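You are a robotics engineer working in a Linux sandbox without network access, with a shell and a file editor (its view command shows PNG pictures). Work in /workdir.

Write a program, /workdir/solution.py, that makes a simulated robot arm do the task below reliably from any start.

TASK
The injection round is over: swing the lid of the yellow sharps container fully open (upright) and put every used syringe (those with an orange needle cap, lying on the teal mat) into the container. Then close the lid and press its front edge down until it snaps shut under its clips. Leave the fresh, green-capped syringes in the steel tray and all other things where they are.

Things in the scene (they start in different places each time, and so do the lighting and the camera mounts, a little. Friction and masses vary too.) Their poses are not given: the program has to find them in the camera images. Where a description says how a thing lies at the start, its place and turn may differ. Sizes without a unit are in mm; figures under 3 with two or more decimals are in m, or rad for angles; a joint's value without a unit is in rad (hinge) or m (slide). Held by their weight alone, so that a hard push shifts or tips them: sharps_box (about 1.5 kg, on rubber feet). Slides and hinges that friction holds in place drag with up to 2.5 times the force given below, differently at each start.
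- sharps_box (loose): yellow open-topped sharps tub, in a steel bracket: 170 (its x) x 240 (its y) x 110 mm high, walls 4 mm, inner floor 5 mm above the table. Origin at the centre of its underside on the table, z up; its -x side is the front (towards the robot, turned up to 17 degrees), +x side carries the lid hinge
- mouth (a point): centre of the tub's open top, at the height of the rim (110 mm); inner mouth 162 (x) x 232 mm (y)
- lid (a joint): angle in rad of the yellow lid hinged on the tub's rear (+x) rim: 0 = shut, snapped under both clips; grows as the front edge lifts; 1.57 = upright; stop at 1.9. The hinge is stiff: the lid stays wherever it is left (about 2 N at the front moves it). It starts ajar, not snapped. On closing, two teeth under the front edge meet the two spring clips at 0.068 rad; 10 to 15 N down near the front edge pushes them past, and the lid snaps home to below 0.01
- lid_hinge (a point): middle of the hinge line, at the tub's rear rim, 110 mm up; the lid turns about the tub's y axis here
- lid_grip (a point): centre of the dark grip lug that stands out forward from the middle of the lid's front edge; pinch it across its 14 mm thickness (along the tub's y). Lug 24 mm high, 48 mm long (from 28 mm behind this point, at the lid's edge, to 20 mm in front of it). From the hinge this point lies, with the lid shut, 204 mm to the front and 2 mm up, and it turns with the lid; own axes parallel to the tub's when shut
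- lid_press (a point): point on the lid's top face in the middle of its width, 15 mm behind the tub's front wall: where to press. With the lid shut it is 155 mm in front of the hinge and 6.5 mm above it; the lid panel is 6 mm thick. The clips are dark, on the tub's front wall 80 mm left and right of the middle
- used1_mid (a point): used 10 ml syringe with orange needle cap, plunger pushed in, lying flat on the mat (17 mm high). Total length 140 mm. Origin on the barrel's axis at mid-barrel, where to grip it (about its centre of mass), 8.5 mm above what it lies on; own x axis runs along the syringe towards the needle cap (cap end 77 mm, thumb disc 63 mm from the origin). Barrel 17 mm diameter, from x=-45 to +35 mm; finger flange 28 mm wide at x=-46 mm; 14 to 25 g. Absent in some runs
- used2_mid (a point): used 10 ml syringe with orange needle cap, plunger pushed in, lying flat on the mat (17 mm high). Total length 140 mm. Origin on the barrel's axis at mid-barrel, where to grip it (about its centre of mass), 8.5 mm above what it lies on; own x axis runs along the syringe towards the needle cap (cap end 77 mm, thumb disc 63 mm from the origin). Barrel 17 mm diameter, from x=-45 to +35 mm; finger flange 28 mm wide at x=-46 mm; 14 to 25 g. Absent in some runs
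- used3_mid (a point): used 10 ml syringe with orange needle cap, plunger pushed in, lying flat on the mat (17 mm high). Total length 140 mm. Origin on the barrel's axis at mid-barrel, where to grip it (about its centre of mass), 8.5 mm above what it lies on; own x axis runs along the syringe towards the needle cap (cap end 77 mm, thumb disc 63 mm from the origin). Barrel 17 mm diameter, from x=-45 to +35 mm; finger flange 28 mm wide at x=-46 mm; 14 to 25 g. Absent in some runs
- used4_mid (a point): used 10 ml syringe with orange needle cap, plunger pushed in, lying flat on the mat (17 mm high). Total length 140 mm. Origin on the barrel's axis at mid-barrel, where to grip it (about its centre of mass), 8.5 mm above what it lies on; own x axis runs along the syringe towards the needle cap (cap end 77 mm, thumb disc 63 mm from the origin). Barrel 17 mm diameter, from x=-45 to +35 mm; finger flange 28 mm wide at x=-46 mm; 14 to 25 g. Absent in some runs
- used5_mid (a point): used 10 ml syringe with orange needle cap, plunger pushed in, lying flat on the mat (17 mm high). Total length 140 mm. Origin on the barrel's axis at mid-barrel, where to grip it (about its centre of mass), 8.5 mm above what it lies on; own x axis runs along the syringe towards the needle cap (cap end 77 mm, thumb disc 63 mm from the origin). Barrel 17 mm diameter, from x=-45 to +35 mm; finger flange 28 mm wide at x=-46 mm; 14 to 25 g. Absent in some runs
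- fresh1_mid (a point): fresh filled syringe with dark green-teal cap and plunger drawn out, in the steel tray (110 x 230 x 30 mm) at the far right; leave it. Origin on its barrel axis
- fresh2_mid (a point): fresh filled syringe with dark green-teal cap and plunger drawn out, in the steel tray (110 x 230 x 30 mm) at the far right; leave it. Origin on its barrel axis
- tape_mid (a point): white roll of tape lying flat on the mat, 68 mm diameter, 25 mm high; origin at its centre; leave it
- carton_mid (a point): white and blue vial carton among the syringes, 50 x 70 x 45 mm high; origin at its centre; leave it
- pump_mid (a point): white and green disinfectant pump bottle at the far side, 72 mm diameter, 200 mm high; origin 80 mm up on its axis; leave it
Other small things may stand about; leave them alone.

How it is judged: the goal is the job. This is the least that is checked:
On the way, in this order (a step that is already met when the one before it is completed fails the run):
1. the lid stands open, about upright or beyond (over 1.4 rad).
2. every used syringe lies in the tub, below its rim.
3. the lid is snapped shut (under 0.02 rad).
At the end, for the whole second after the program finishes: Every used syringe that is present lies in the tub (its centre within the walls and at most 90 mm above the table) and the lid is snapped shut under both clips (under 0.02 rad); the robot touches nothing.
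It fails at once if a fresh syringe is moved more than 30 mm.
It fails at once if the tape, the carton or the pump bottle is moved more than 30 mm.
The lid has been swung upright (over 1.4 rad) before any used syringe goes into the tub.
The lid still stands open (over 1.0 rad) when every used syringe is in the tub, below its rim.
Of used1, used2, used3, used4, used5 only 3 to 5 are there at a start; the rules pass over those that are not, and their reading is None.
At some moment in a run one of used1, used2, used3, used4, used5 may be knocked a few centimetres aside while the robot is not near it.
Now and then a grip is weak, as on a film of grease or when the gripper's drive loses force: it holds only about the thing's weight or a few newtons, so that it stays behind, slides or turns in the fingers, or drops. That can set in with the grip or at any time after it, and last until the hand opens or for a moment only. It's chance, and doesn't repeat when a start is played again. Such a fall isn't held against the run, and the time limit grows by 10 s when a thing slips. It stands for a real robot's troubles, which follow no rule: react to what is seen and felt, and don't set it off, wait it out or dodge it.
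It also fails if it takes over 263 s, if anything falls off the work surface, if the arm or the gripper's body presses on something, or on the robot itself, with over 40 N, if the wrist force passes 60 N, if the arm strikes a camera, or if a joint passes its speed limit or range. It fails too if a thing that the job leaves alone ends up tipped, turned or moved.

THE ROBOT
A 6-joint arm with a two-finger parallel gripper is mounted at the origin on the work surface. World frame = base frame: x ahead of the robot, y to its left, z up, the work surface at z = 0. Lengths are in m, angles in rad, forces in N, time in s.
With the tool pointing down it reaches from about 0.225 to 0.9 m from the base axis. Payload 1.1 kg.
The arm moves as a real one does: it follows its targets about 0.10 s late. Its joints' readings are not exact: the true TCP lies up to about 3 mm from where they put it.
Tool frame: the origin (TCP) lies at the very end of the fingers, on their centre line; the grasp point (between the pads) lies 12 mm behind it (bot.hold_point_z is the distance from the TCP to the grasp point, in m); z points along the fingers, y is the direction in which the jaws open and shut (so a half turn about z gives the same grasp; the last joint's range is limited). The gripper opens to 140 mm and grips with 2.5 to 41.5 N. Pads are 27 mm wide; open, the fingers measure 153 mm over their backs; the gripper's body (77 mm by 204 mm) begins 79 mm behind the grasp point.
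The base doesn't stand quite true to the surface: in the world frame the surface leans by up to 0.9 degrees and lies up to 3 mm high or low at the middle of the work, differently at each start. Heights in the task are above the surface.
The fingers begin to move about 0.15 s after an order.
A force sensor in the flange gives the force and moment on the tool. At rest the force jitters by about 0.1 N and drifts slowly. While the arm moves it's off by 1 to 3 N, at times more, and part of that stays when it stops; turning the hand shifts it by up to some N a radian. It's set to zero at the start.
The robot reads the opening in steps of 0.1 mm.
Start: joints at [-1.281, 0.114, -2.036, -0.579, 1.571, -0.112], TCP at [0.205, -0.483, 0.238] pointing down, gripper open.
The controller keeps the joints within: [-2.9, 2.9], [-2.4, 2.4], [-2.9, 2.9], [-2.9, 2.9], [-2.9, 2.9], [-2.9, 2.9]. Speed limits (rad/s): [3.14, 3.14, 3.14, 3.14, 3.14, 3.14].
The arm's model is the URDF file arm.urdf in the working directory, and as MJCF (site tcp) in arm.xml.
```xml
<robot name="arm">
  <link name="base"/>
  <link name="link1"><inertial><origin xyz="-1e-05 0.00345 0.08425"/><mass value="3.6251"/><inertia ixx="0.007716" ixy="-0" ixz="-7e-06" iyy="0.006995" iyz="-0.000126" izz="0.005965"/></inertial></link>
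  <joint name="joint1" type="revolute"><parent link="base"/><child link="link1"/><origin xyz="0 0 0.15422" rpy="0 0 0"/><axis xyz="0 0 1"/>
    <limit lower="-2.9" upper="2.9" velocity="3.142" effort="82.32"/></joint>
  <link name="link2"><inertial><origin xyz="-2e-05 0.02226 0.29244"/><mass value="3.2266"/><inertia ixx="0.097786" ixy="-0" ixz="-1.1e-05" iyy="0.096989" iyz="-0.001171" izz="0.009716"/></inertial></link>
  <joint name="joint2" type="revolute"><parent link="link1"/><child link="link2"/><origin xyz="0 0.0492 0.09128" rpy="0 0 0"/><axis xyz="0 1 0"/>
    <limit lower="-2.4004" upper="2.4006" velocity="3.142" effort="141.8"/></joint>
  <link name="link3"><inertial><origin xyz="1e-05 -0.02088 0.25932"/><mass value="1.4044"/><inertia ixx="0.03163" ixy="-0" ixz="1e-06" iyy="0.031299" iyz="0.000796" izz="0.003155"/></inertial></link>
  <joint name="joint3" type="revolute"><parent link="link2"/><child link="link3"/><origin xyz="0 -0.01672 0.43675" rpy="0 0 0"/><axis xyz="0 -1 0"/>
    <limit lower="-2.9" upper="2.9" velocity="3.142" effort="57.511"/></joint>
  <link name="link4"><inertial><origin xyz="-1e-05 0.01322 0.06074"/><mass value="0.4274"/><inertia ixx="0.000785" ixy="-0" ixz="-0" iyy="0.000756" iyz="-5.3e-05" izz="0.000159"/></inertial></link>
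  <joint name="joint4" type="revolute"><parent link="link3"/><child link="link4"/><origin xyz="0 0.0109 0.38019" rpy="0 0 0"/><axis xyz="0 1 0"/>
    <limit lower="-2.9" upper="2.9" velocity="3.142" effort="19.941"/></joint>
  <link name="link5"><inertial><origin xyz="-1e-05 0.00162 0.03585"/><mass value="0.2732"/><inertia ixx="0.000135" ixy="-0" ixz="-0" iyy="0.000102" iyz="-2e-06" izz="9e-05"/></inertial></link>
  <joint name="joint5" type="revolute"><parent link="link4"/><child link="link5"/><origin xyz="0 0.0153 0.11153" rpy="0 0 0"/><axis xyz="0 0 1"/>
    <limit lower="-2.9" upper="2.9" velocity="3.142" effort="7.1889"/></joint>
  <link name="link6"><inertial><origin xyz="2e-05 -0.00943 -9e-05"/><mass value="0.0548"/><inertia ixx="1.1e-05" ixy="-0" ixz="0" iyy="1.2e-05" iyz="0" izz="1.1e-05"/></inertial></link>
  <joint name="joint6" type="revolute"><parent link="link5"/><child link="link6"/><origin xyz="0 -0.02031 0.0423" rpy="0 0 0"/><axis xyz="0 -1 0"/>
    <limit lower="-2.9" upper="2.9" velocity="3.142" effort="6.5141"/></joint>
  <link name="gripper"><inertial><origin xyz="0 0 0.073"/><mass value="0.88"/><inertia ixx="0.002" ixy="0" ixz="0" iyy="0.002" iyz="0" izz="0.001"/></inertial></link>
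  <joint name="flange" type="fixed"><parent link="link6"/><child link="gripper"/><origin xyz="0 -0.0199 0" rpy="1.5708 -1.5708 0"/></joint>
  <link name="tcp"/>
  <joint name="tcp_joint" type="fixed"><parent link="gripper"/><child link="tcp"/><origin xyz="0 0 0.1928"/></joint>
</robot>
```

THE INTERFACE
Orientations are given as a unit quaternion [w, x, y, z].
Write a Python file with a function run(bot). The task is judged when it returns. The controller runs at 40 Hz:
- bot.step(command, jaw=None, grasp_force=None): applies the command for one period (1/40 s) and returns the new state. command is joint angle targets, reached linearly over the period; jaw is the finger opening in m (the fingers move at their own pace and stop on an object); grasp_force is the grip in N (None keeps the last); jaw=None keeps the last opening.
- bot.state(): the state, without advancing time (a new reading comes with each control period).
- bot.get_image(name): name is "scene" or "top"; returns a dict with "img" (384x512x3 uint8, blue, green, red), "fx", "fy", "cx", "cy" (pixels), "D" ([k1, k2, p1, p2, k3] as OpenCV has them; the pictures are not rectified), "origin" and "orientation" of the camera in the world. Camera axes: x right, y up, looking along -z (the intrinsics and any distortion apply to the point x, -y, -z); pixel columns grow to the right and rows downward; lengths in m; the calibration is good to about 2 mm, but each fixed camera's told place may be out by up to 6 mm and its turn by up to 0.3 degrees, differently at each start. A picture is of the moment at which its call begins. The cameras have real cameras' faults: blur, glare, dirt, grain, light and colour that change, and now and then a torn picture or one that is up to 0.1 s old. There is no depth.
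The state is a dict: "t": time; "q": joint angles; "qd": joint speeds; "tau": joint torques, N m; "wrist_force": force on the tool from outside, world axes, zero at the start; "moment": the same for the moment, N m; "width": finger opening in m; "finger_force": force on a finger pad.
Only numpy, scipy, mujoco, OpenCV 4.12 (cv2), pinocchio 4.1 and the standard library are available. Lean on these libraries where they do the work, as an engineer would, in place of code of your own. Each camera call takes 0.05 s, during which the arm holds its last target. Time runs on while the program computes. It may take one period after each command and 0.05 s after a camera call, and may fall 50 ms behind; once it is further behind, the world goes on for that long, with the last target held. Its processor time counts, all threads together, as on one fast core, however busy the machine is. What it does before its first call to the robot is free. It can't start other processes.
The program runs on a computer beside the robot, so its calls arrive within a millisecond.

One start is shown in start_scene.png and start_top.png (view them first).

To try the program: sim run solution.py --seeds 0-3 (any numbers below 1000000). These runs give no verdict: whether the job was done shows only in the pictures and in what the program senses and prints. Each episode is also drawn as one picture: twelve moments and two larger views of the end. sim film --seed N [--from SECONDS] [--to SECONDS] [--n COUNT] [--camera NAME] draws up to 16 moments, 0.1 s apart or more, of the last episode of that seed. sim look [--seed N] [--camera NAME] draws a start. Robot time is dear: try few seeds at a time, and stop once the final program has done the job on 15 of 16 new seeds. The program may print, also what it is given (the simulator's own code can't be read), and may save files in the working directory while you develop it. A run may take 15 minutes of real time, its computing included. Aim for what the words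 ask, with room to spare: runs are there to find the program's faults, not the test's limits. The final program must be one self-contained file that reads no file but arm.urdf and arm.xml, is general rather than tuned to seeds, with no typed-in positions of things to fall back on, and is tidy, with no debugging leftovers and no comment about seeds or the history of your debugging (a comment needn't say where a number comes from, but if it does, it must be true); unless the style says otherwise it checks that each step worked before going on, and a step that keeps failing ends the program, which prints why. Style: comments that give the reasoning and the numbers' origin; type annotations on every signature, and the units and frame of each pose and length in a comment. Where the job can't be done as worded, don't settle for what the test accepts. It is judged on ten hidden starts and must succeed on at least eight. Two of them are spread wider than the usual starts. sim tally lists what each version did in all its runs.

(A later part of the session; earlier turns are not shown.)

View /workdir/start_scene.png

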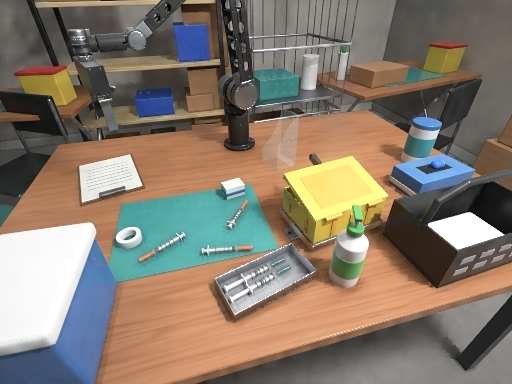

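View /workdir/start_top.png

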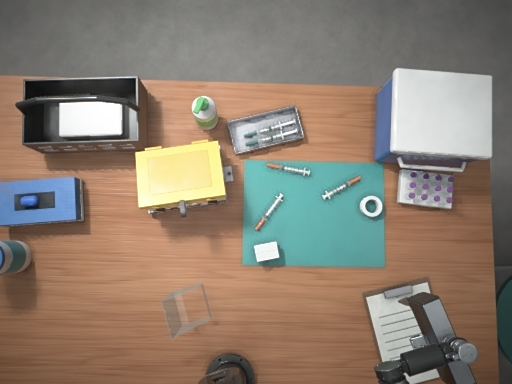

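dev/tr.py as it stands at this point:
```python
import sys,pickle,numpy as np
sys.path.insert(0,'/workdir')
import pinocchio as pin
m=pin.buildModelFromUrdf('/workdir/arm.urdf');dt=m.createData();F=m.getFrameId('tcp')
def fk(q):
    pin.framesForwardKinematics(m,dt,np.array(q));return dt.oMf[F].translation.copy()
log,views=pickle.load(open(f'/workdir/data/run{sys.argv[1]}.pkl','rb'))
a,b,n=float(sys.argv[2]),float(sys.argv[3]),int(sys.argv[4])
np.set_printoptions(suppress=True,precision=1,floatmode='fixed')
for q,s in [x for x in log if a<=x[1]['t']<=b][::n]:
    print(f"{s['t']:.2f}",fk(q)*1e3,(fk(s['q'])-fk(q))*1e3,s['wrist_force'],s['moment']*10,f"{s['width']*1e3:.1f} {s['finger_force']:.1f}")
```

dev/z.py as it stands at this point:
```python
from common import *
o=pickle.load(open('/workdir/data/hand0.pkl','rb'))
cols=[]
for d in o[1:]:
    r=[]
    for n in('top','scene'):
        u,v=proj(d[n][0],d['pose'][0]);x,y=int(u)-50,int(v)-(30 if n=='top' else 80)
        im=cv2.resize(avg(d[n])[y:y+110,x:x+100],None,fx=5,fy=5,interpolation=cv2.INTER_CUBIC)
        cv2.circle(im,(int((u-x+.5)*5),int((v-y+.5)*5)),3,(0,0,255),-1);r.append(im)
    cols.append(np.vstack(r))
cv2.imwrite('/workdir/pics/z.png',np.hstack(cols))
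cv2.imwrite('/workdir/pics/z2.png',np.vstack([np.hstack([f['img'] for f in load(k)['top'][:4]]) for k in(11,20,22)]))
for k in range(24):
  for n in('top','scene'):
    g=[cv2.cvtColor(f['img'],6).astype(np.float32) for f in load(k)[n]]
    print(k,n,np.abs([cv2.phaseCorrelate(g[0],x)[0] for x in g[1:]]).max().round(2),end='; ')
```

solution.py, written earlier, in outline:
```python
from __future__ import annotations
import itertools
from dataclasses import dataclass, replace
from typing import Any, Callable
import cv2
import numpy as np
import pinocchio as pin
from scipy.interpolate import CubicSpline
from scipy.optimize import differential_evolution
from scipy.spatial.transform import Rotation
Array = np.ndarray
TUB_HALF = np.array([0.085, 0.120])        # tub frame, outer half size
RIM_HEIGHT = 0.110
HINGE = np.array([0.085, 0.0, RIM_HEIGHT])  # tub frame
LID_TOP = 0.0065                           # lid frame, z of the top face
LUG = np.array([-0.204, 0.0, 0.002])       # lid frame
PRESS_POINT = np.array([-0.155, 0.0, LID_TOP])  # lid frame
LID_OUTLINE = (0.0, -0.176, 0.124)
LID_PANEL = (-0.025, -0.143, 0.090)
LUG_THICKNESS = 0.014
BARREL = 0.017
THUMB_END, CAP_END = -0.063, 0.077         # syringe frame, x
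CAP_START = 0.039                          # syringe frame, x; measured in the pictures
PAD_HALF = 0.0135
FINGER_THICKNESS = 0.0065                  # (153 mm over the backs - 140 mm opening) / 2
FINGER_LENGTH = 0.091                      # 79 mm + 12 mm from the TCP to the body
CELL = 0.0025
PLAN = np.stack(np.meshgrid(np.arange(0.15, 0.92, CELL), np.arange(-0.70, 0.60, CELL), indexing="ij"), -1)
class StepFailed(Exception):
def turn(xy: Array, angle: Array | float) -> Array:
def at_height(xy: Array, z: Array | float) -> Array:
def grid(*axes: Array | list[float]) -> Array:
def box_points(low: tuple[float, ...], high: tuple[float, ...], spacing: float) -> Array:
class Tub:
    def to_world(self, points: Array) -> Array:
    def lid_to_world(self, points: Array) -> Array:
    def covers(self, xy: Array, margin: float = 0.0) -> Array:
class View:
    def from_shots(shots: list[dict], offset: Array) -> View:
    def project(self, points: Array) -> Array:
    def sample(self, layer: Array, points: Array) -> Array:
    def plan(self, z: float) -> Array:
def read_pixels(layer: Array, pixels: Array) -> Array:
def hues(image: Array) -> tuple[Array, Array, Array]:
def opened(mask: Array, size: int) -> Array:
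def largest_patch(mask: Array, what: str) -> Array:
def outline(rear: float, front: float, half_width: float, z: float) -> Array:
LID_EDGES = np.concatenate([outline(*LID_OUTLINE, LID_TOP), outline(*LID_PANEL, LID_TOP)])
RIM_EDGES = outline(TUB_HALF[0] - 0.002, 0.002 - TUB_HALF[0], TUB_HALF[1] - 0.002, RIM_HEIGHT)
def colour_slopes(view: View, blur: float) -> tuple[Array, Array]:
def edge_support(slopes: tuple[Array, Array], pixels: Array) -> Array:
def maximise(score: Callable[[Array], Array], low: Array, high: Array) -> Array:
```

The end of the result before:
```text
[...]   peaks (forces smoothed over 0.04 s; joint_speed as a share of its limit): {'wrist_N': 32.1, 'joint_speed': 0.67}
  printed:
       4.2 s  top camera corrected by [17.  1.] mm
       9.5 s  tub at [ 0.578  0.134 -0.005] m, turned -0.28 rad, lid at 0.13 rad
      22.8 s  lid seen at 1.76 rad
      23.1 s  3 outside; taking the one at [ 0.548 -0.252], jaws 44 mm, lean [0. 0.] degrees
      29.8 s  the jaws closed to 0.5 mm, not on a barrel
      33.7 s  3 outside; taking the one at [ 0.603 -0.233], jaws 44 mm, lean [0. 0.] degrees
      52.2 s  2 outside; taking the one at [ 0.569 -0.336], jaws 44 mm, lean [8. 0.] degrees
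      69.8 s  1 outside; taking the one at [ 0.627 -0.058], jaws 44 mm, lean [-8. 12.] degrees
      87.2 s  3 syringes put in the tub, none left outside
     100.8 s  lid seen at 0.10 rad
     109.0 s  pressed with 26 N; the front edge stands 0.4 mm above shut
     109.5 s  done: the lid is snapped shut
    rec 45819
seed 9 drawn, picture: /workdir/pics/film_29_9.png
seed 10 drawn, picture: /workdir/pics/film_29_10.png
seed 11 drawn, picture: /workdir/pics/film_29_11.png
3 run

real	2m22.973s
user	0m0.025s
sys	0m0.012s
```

```bash
cd /workdir; python3 dev/tr.py 37787 91.5 96.2 4|cut -c1-70; echo; python3 dev/tr.py 37787 8.3 9.1 1|cut -c1-70; echo;  python3 dev/tr.py 62095 111.5 115.6 4|cut -c1-70; echo; python3 dev/tr.py 62095 8.2 8.8 1|cut -c1-70
cat > dev/cal.py <<'E'
import sys;sys.path.insert(0,'/workdir')
from solution import *
import pickle
def V(v): return View(v[2].astype(np.float32),*v[3:6])
T=[]
for k in sys.argv[1:]:
    log,views=pickle.load(open(f'/workdir/data/run{k}.pkl','rb'))
    v=views[2];top=V(v);pose=v[7];e=find_fingers(top,pose);print(k,e,pose.round(3))
    u=top.project(pose[:3]);x,y=(u-20).astype(int)
    im=cv2.resize(top.image[y:y+45,x:x+40],None,fx=12,fy=12,interpolation=cv2.INTER_CUBIC).clip(0,255).astype(np.uint8)
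    if e is not None:
      for p in top.project(grid([-PAD_HALF, PAD_HALF], [-FINGER_THICKNESS, FINGER_THICKNESS], [-0.05, 0.0])@tool_axes(pose).T+pose[:3]+np.r_[e,0]): cv2.circle(im,tuple(((p-[x,y]+.5)*12).astype(int)),3,(0,0,255),-1)
    T.append(im)
cv2.imwrite('/workdir/pics/z.png',np.hstack(T))
E
python3 dev/cal.py 0 37787 62095 45819
```

View /workdir/pics/z.png

View /workdir/pics/film_29_11.png

```text
91.52 [514.1 154.9 133.4] [0.1 0.0 1.2] [-0.8  2.4 -0.7] [-0.1 -0.2 -0
91.62 [514.1 154.9 132.2] [0.0 0.0 1.1] [-1.6  2.0  0.2] [-0.0 -0.1 -0
91.72 [514.1 154.9 131.0] [0.0 0.0 1.1] [-1.1  1.8  0.1] [-0.1 -0.2 -0
91.82 [514.1 154.9 129.8] [0.0 0.0 1.1] [-1.1  2.0 -0.2] [-0.1 -0.2 -0
91.92 [514.1 154.9 128.6] [0.1 0.0 1.2] [-3.1  1.6  2.1] [-0.8  3.8 -0
92.02 [514.1 154.9 127.4] [-0.1 -0.0  1.3] [-3.5  1.9  2.2] [-1.0  4.2
92.12 [514.1 154.9 126.2] [-0.2 -0.0  1.1] [-3.5  1.2  1.3] [-1.1  4.4
92.22 [514.1 154.9 125.0] [-0.2 -0.0  1.1] [-3.5  0.8  1.7] [-1.0  4.5
92.32 [514.1 154.9 123.8] [-0.2 -0.0  1.2] [-6.9  0.8  6.8] [-2.6 12.2
92.42 [514.1 154.9 122.6] [-0.2 -0.0  1.5] [-8.1  0.9  8.1] [-3.1 15.5
92.52 [514.1 154.9 121.4] [-0.3 -0.1  1.5] [-7.9  1.4  8.3] [-3.1 15.4
92.62 [514.1 154.9 120.2] [-0.5 -0.1  1.2] [-6.5  0.9  6.2] [-2.5 12.4
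92.72 [514.1 154.9 119.0] [-0.4 -0.1  1.0] [-3.6  1.1  2.6] [-1.3  6.4
92.82 [514.1 154.9 117.8] [0.1 0.0 1.1] [-1.8  1.6  1.3] [-0.5  2.0 -0
92.92 [514.1 154.9 116.6] [0.3 0.0 1.1] [-2.2  1.8 -0.8] [-0.2  0.1 -0
93.02 [514.1 154.9 115.4] [0.2 0.0 1.1] [-2.8  1.9  0.6] [-0.6  1.7 -0
93.12 [514.1 154.9 114.2] [0.1 0.0 1.2] [-3.0  2.0  1.7] [-0.8  3.2 -0
93.22 [514.1 154.9 113.0] [0.2 0.0 1.7] [-10.3   0.2  12.7] [-4.4 20.0
93.32 [514.1 154.9 111.8] [0.3 0.1 2.7] [-15.9  -1.5  20.8] [-7.4 31.6
93.42 [514.1 154.9 115.5] [ 0.4  0.1 -1.2] [-21.7  -2.8  29.5] [-10.6 
93.52 [514.1 154.9 115.5] [ 0.1  0.0 -0.5] [-1.6  1.3  2.0] [-1.3  0.6
93.62 [514.1 154.9 115.5] [-0.0  0.0 -0.5] [-0.6  1.8  0.7] [-0.4 -2.0
93.72 [514.1 154.9 115.5] [-0.1  0.1 -0.5] [-0.1  1.6  0.8] [-0.7 -2.0
93.82 [514.1 154.9 118.8] [-0.2  0.1 -3.8] [-0.2  2.0  0.4] [-0.6 -1.9
93.92 [514.1 154.9 134.4] [ -2.1  -0.2 -15.9] [-1.6  1.8 -2.1] [-0.0 -
94.02 [514.1 154.9 140.9] [-1.1  0.0 -8.4] [-1.3  2.1 -1.0] [-0.1 -0.4
94.12 [513.9 154.9 137.2] [1.1 0.4 4.1] [-1.4  1.8 -0.2] [-0.1 -0.5 -0
94.22 [513.2 154.8 127.6] [ 1.9  0.6 10.0] [-1.0  1.8  1.3] [-0.0 -0.3
94.32 [513.2 154.8 127.4] [-0.5  0.1  0.7] [-1.9  1.6 -0.9] [-0.1 -0.0
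94.42 [513.2 154.8 127.4] [-1.0  0.0 -1.5] [-1.7  1.9 -1.0] [-0.1 -0.4
94.52 [513.2 154.8 127.4] [-0.6  0.1 -1.2] [-1.5  1.3 -0.5] [-0.0 -0.3
94.62 [513.2 154.8 126.5] [-0.4  0.1 -0.1] [-1.0  1.9 -0.5] [ 0.1 -0.1
94.72 [513.2 154.8 125.3] [0.2 0.2 1.6] [-1.9  2.0  0.3] [ 0.0 -0.3 -0
94.82 [513.2 154.8 124.1] [0.5 0.3 2.1] [-1.8  1.7 -0.7] [-0.1 -0.3 -0
94.92 [513.2 154.8 122.9] [0.2 0.3 1.7] [-0.9  2.1 -1.0] [-0.1 -0.5 -0
95.02 [513.2 154.8 121.7] [0.1 0.2 1.3] [-0.9  2.1 -0.5] [-0.1 -0.1 -0
95.12 [513.2 154.8 120.5] [0.0 0.2 1.2] [-1.0  1.3 -0.7] [-0.2 -0.3 -0
95.22 [513.2 154.8 119.3] [-0.0  0.2  1.2] [-1.0  1.9 -0.5] [-0.0 -0.1
95.32 [513.2 154.8 118.1] [-0.0  0.1  1.1] [-0.9  2.0  0.0] [-0.2 -0.1
95.42 [513.2 154.8 116.9] [-0.0  0.0  1.1] [-1.1  2.1  0.2] [-0.0 -0.1
95.52 [513.2 154.8 115.7] [0.0 0.0 1.1] [-0.6  1.3  0.1] [ 0.1 -0.2 -0
95.62 [513.2 154.8 114.5] [ 0.0 -0.0  1.1] [-0.7  1.6  0.0] [ 0.0 -0.1
95.72 [513.2 154.8 116.1] [ 0.1  0.0 -1.3] [-8.0 -0.0 10.8] [-3.0 14.8
95.82 [513.2 154.8 116.1] [ 0.0 -0.0 -1.0] [-1.6  1.1  0.6] [ 0.0 -0.3
95.92 [513.2 154.8 116.1] [-0.3 -0.1 -1.0] [-1.1  2.1 -0.1] [-0.1 -0.4
96.02 [513.2 154.8 116.1] [-0.5 -0.1 -1.0] [-1.1  2.0 -0.1] [-0.1 -0.2
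96.12 [513.2 154.8 119.2] [-0.7 -0.1 -3.9] [-1.4  2.3 -0.4] [-0.1 -0.3

8.31 [643.9 177.3 128.9] [ 0.0 -0.0  1.1] [-1.5  2.0  0.0] [-0.1 -0.2 
8.33 [643.9 177.3 128.6] [0.0 0.0 1.1] [-1.7  1.7 -0.3] [ 0.1 -0.1 -0.
8.36 [643.9 177.3 128.3] [ 0.0 -0.0  1.1] [-1.8  1.8 -0.5] [ 0.1 -0.3 
8.38 [643.9 177.3 128.0] [-0.0  0.0  1.1] [-1.4  2.1 -0.1] [ 0.0 -0.2 
8.41 [643.9 177.3 127.7] [-0.0  0.0  1.1] [-1.7  2.0 -0.8] [-0.0 -0.2 
8.43 [643.9 177.3 127.4] [0.0 0.0 1.1] [-1.5  1.8 -0.7] [-0.1 -0.2 -0.
8.46 [643.9 177.3 127.1] [0.0 0.0 1.1] [-1.2  1.9 -0.8] [-0.1 -0.2 -0.
8.48 [643.9 177.3 126.8] [ 0.0 -0.0  1.1] [-1.0  1.2 -0.3] [-0.1 -0.2 
8.51 [643.9 177.3 126.5] [0.0 0.0 1.1] [-1.3  1.7 -0.3] [-0.1 -0.3 -0.
8.53 [643.9 177.3 126.2] [ 0.0 -0.0  1.1] [-1.6  1.7 -0.3] [-0.1 -0.3 
8.56 [643.9 177.3 125.9] [ 0.0 -0.0  1.1] [-1.3  1.9 -0.7] [-0.2 -0.3 
8.58 [643.9 177.3 125.6] [-0.0 -0.0  1.1] [-1.7  2.3 -0.4] [-0.1 -0.2 
8.61 [643.9 177.3 125.3] [-0.0 -0.0  1.1] [-1.4  2.5 -0.4] [-0.1 -0.3 
8.63 [643.9 177.3 125.0] [ 0.0 -0.0  1.1] [-1.6  2.9 -0.1] [ 0.1 -0.2 
8.66 [643.9 177.3 124.7] [-0.0  0.0  1.1] [-0.9  2.5 -0.5] [-0.0 -0.2 
8.68 [643.9 177.3 124.4] [-0.0  0.0  1.1] [-1.2  2.0 -0.2] [ 0.0 -0.2 
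8.71 [643.9 177.3 124.1] [-0.0 -0.0  1.1] [-1.3  2.7  0.0] [-0.0 -0.1 
8.73 [643.9 177.3 123.8] [ 0.0 -0.0  1.1] [-1.1  2.7  0.2] [-0.0 -0.1 
8.76 [643.9 177.3 123.5] [ 0.0 -0.0  1.1] [-1.1  2.5 -0.3] [-0.0 -0.1 
8.78 [643.9 177.3 123.2] [-0.0 -0.0  1.1] [-0.6  2.1  0.1] [ 0.1 -0.1 
8.81 [643.9 177.3 122.9] [ 0.0 -0.0  1.1] [-0.6  2.3  0.2] [-0.2 -0.2 
8.83 [643.9 177.3 122.6] [ 0.0 -0.0  1.1] [-1.1  2.1 -0.3] [-0.0 -0.1 
8.86 [643.9 177.3 122.3] [ 0.1 -0.0  1.2] [-0.9  1.9  1.2] [-0.3  1.1 
8.88 [643.9 177.3 122.0] [0.2 0.0 1.4] [-1.8  2.7  2.7] [-0.8  3.2 -0.
8.91 [643.9 177.3 121.7] [0.3 0.1 1.6] [-2.0  1.6  3.7] [-0.9  4.2 -0.
8.93 [643.8 177.3 124.4] [ 0.4  0.1 -1.3] [-2.9  1.5  3.8] [-1.0  5.0 
8.96 [643.8 177.3 124.4] [ 0.4  0.1 -1.3] [-3.1  1.6  3.6] [-1.1  4.9 
8.98 [643.8 177.3 124.4] [ 0.4  0.1 -1.2] [-2.1  1.5  2.4] [-0.8  3.6 
9.01 [643.8 177.3 124.4] [ 0.4  0.0 -1.1] [-1.7  1.9  1.3] [-0.6  2.0 
9.03 [643.8 177.3 124.4] [ 0.3  0.0 -1.0] [-0.9  2.2  0.7] [-0.1  0.1 
9.06 [643.8 177.3 124.4] [ 0.2  0.0 -1.0] [-0.8  2.0  0.2] [ 0.2 -1.1 
9.08 [643.8 177.3 124.4] [ 0.1  0.0 -1.0] [-0.3  2.3  0.6] [ 0.4 -1.7 

111.50 [510.0 139.8 130.3] [-0.0  0.0  1.1] [-0.9 -0.9  1.5] [0.7 2.0 
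111.60 [510.0 139.8 129.1] [-0.0  0.1  1.1] [-1.6 -1.2  2.8] [0.7 4.0 
111.70 [510.0 139.8 127.9] [-0.0  0.1  1.4] [-4.8 -1.6  5.5] [-0.4  9.
111.80 [510.0 139.8 126.7] [-0.1  0.2  1.5] [-4.9 -2.5  7.4] [-0.5 11.
111.90 [510.0 139.8 125.5] [-0.2  0.2  1.4] [-5.4 -2.4  6.4] [-0.1 10.
112.00 [510.0 139.8 124.3] [-0.3  0.2  1.2] [-3.0 -1.5  4.0] [0.6 6.7 
112.10 [510.0 139.8 123.1] [-0.1  0.2  1.1] [-0.1 -1.3  1.4] [0.2 1.5 
112.20 [510.0 139.8 121.9] [0.1 0.2 1.0] [-0.2 -1.0  0.5] [0.0 0.1 0.2
112.30 [510.0 139.8 120.7] [0.0 0.2 0.9] [ 0.2 -1.2 -0.2] [ 0.3 -0.1  
112.40 [510.0 139.8 119.5] [0.0 0.2 1.1] [-1.0 -1.1  1.9] [0.1 1.5 0.4
112.50 [510.0 139.8 118.3] [-0.0  0.2  1.1] [-2.5 -1.2  3.2] [0.5 4.2 
112.60 [510.0 139.8 117.1] [0.1 0.3 2.0] [-10.7  -2.6  14.8] [-1.4 23.
112.70 [510.0 139.8 115.9] [0.2 0.3 3.0] [-17.0  -2.8  23.6] [-3.1 36.
112.80 [510.0 139.8 120.0] [ 0.1  0.3 -1.0] [-10.2  -2.1  15.0] [-1.7 
112.90 [510.0 139.8 120.0] [-0.1  0.2 -0.5] [ 0.9 -0.7  0.4] [ 0.8 -1.
113.00 [510.0 139.8 120.0] [-0.2  0.2 -0.5] [ 1.1 -1.0  0.7] [ 0.8 -1.
113.10 [510.0 139.8 120.2] [-0.2  0.2 -0.7] [ 0.6 -0.9  0.2] [ 0.8 -1.
113.20 [510.0 139.8 129.2] [-1.0 -0.0 -9.4] [ 1.2 -0.9 -0.1] [ 0.2 -0.
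113.30 [510.0 139.8 146.1] [ -2.1  -0.2 -17.7] [ 0.3 -1.1 -0.4] [0.4 0
113.40 [510.0 139.8 151.6] [-0.4  0.1 -6.9] [ 0.6 -1.1  0.7] [ 0.3 -0.
113.50 [509.7 139.9 148.5] [1.2 0.2 3.7] [-0.2 -1.5  0.4] [ 0.4 -0.2  
113.60 [508.4 140.1 135.6] [ 2.5 -0.0 12.8] [ 0.1 -1.3  1.4] [ 0.4 -0.
113.70 [508.1 140.2 132.4] [ 0.4 -0.5  3.7] [-1.1 -2.1 -0.5] [ 0.3 -0.
113.80 [508.1 140.2 132.4] [-1.3 -0.7 -2.0] [ 0.0 -0.9 -0.1] [0.2 0.2 
113.90 [508.1 140.2 132.4] [-0.6 -0.6 -1.5] [-0.0 -1.4  1.0] [0.1 0.0 
114.00 [508.1 140.2 132.1] [-0.5 -0.4 -0.7] [-0.4 -1.5  1.0] [0.2 0.1 
114.10 [508.1 140.2 130.9] [-0.1 -0.2  0.9] [-0.4 -1.7  0.9] [0.2 0.0 
114.20 [508.1 140.2 129.7] [0.6 0.0 2.1] [ 0.2 -2.2  0.8] [0.3 0.1 0.6
114.30 [508.1 140.2 128.5] [0.7 0.1 2.1] [-0.5 -1.2 -0.0] [0.3 0.0 0.4
114.40 [508.1 140.2 127.3] [0.4 0.0 1.7] [ 0.5 -1.7  0.1] [0.3 0.2 0.4
114.50 [508.1 140.2 126.1] [0.2 0.0 1.3] [-0.2 -1.4  0.6] [0.2 0.1 0.2
114.60 [508.1 140.2 124.9] [0.1 0.0 1.2] [-0.4 -1.5  0.7] [ 0.5 -0.1  
114.70 [508.1 140.2 123.7] [ 0.1 -0.0  1.2] [-0.1 -1.1  0.3] [ 0.3 -0.
114.80 [508.1 140.2 122.5] [ 0.0 -0.0  1.1] [-0.6 -1.5  0.4] [0.4 0.0 
114.90 [508.1 140.2 121.3] [ 0.0 -0.0  1.1] [-0.4 -1.8  0.3] [0.4 0.0 
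115.00 [508.1 140.2 120.1] [ 0.0 -0.0  1.1] [ 0.2 -2.3 -0.3] [ 0.5 -0.
115.10 [508.1 140.2 118.9] [ 0.0 -0.0  1.1] [-0.5 -2.0 -0.1] [ 0.6 -0.
115.20 [508.1 140.2 120.6] [ 0.2  0.1 -1.3] [-7.8 -3.2 10.4] [-1.8 15.
115.30 [508.1 140.2 120.6] [ 0.0  0.0 -1.0] [-0.8 -2.1  0.5] [ 0.4 -0.
115.40 [508.1 140.2 120.6] [-0.4  0.0 -1.0] [-0.4 -1.5  0.5] [ 0.5 -0.
115.50 [508.1 140.2 120.6] [-0.6 -0.0 -1.0] [-0.5 -1.8 -0.2] [ 0.4 -0.
115.60 [508.1 140.2 123.8] [-0.7 -0.1 -4.0] [-0.5 -1.7  0.2] [ 0.5 -0.

8.21 [634.5 106.4 128.7] [-0.0 -0.0  1.1] [-0.1 -1.0  0.2] [0.1 0.1 0.
8.23 [634.5 106.4 128.4] [ 0.0 -0.0  1.1] [-0.3 -0.9  0.7] [0.2 0.1 0.
8.26 [634.5 106.4 128.1] [ 0.0 -0.0  1.1] [ 0.1 -0.8  0.8] [0.1 0.2 0.
8.28 [634.5 106.4 127.8] [ 0.0 -0.0  1.1] [-0.0 -1.1  0.9] [ 0.2 -0.0 
8.31 [634.5 106.4 127.5] [ 0.0 -0.0  1.1] [ 0.5 -1.4  1.8] [0.0 0.4 0.
8.33 [634.5 106.4 127.2] [-0.0 -0.0  1.1] [-0.2 -1.0  1.0] [0.0 0.3 0.
8.36 [634.5 106.4 126.9] [ 0.0 -0.0  1.1] [ 0.0 -0.9  1.2] [0.1 0.3 0.
8.38 [634.5 106.4 126.6] [ 0.0 -0.0  1.1] [ 0.4 -1.0  0.7] [0.2 0.2 0.
8.41 [634.5 106.4 126.3] [ 0.0 -0.0  1.1] [-0.1 -1.0  0.5] [0.2 0.3 0.
8.43 [634.5 106.4 126.0] [ 0.0 -0.0  1.1] [ 0.4 -0.9  1.2] [0.1 0.3 0.
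8.46 [634.5 106.4 125.7] [-0.0 -0.1  1.1] [ 0.3 -0.9  0.7] [0.2 0.1 0.
8.48 [634.5 106.4 125.4] [ 0.0 -0.0  1.1] [ 0.3 -1.1  0.9] [0.1 0.2 0.
8.51 [634.5 106.4 125.1] [ 0.0 -0.0  1.1] [ 0.3 -1.4  0.5] [0.3 0.1 0.
8.53 [634.5 106.4 124.8] [ 0.0 -0.0  1.1] [-0.9 -1.4  1.3] [0.3 0.3 0.
8.56 [634.5 106.4 124.5] [0.1 0.0 1.3] [-1.8 -1.3  3.5] [-0.1  3.2  0.
8.58 [634.5 106.4 124.2] [0.3 0.0 1.5] [-2.3 -1.4  4.9] [-0.3  5.2  0.
8.61 [634.4 106.4 126.9] [ 0.3  0.0 -1.3] [-2.9 -1.6  6.4] [-0.4  6.7 
8.63 [634.4 106.4 126.9] [ 0.4 -0.0 -1.3] [-3.4 -1.6  5.7] [-0.4  6.3 
8.66 [634.4 106.4 126.9] [ 0.4  0.0 -1.2] [-2.3 -1.6  4.9] [-0.3  4.8 
8.68 [634.4 106.4 126.9] [ 0.3 -0.0 -1.1] [-1.6 -1.4  2.9] [0.0 2.8 0.
8.71 [634.4 106.4 126.9] [ 0.2 -0.0 -1.1] [-0.2 -1.0  1.9] [0.0 0.4 0.
8.73 [634.4 106.4 126.9] [ 0.1 -0.0 -1.0] [ 0.3 -1.0  1.8] [ 0.2 -0.8 
8.76 [634.4 106.4 126.9] [ 0.0 -0.0 -1.0] [ 0.1 -1.2  1.7] [ 0.2 -1.3 
8.78 [634.4 106.4 126.9] [-0.0 -0.0 -0.9] [ 0.3 -1.4  1.2] [ 0.2 -1.8 
0 [-0.005  0.002] [ 0.556 -0.234  0.11   0.     0.    -0.785]
37787 [0.002 0.004] [ 0.615 -0.169  0.11   0.     0.    -0.785]
62095 [-0.005 -0.004] [ 0.484 -0.318  0.11   0.     0.    -0.785]
45819 [-0.017 -0.001] [ 0.59  -0.195  0.11   0.     0.    -0.785]
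```

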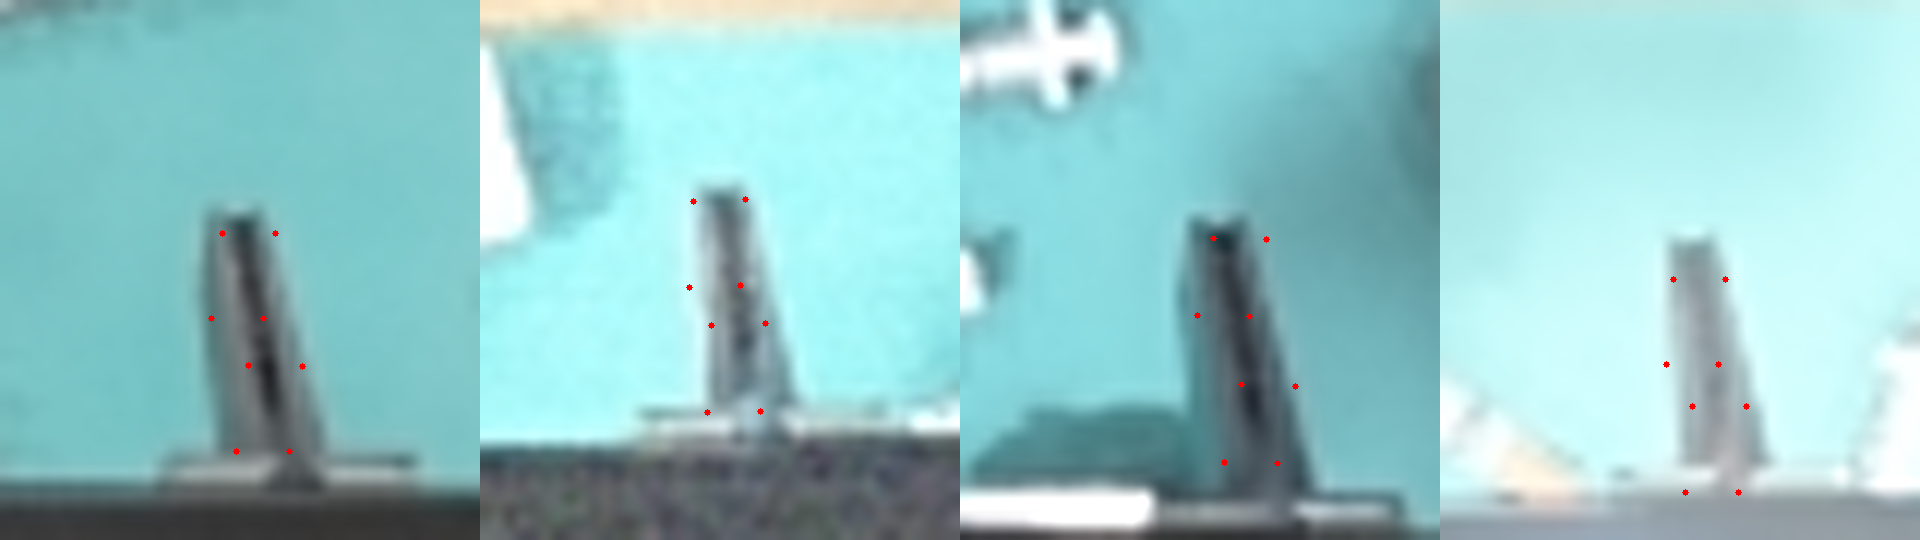

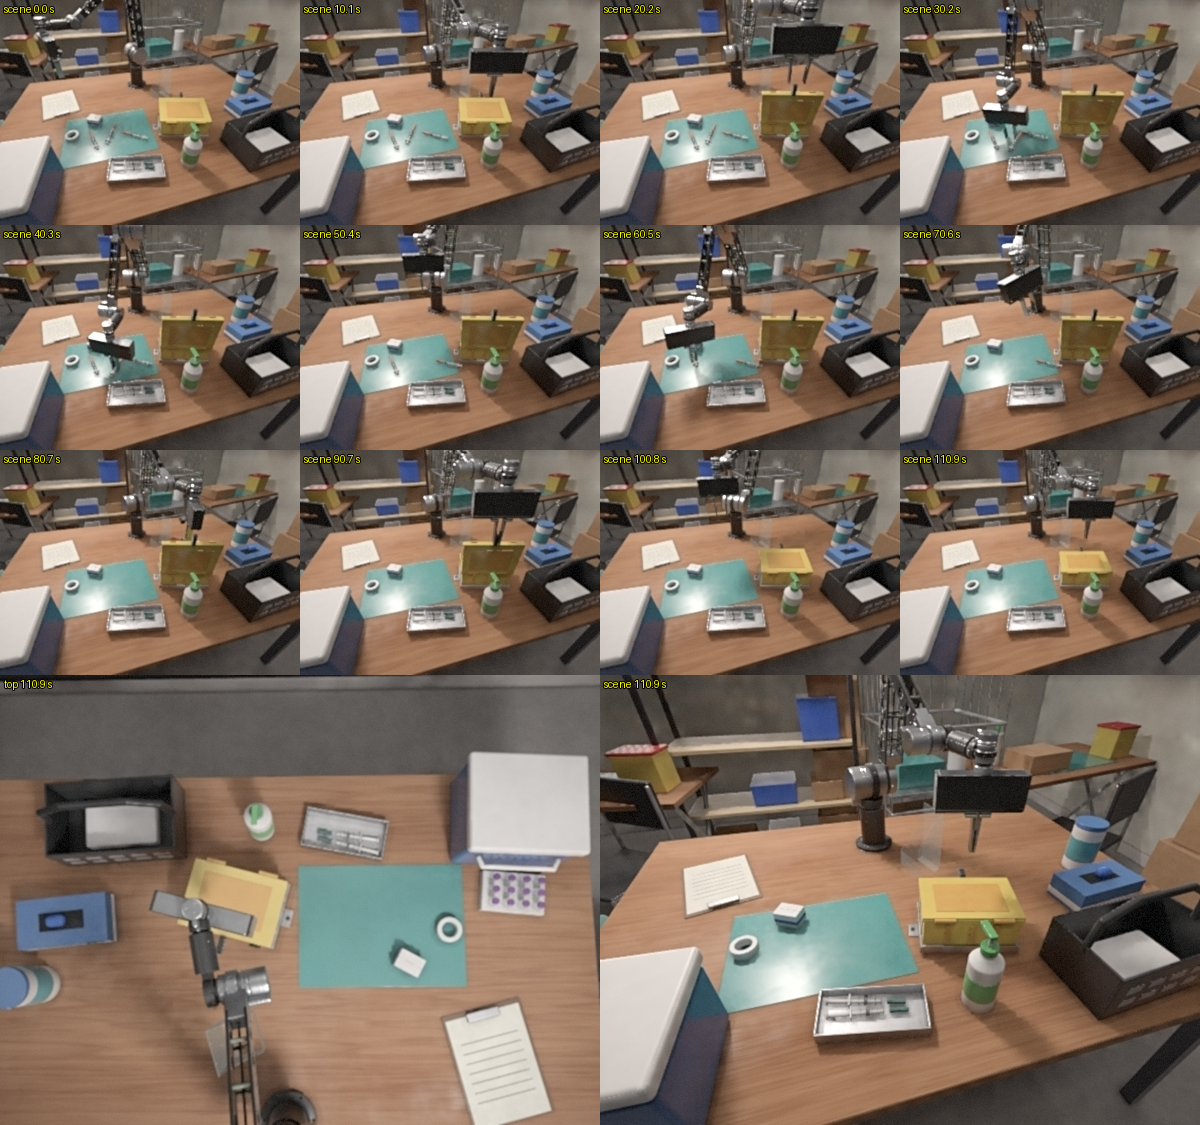

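```bash
cd /workdir; cat > dev/cap3.py <<'E'
import sys,pickle;sys.path.insert(0,'/workdir')
from solution import *
def run(bot):
    j=Job(bot);o=[];j.arm.order_jaws(0.)
    for h in (0,-np.pi/2):
        p=hand_pose(np.array([.76,-.24,.33]),h);j.arm.move(p);j.arm.wait(.4);o.append((p,vars(j.photograph('scene'))))
    pickle.dump(o,open('/workdir/data/fing.pkl','wb'))
E
sim run dev/cap3.py --seeds 15 | head -3
cat > dev/z.py <<'E'
import sys,pickle;sys.path.insert(0,'/workdir')
from solution import *
T=[]
for p,v in pickle.load(open('/workdir/data/fing.pkl','rb')):
    v=View(**v);g=grid(np.arange(.12,-.02,-.0002),np.arange(-.08,.08,.0002)).reshape(700,800,2)
    im=(v.sample(v.image,p[:3]+np.stack([0*g[...,0],g[...,1],g[...,0]],-1))*1.6).clip(0,255).astype(np.uint8)
    im[::50,::5]=255;im[::5,::50]=255;T.append(im)
cv2.imwrite('/workdir/pics/z.png',np.hstack(T))
E
python3 dev/z.py
```

View /workdir/pics/z.png

```text
seed 15: ran (6.77 s)
  peaks (forces smoothed over 0.04 s; joint_speed as a share of its limit): {'wrist_N': 0.8, 'joint_speed': 0.68}
seed 15 drawn, picture: /workdir/pics/film_30_15.png
```

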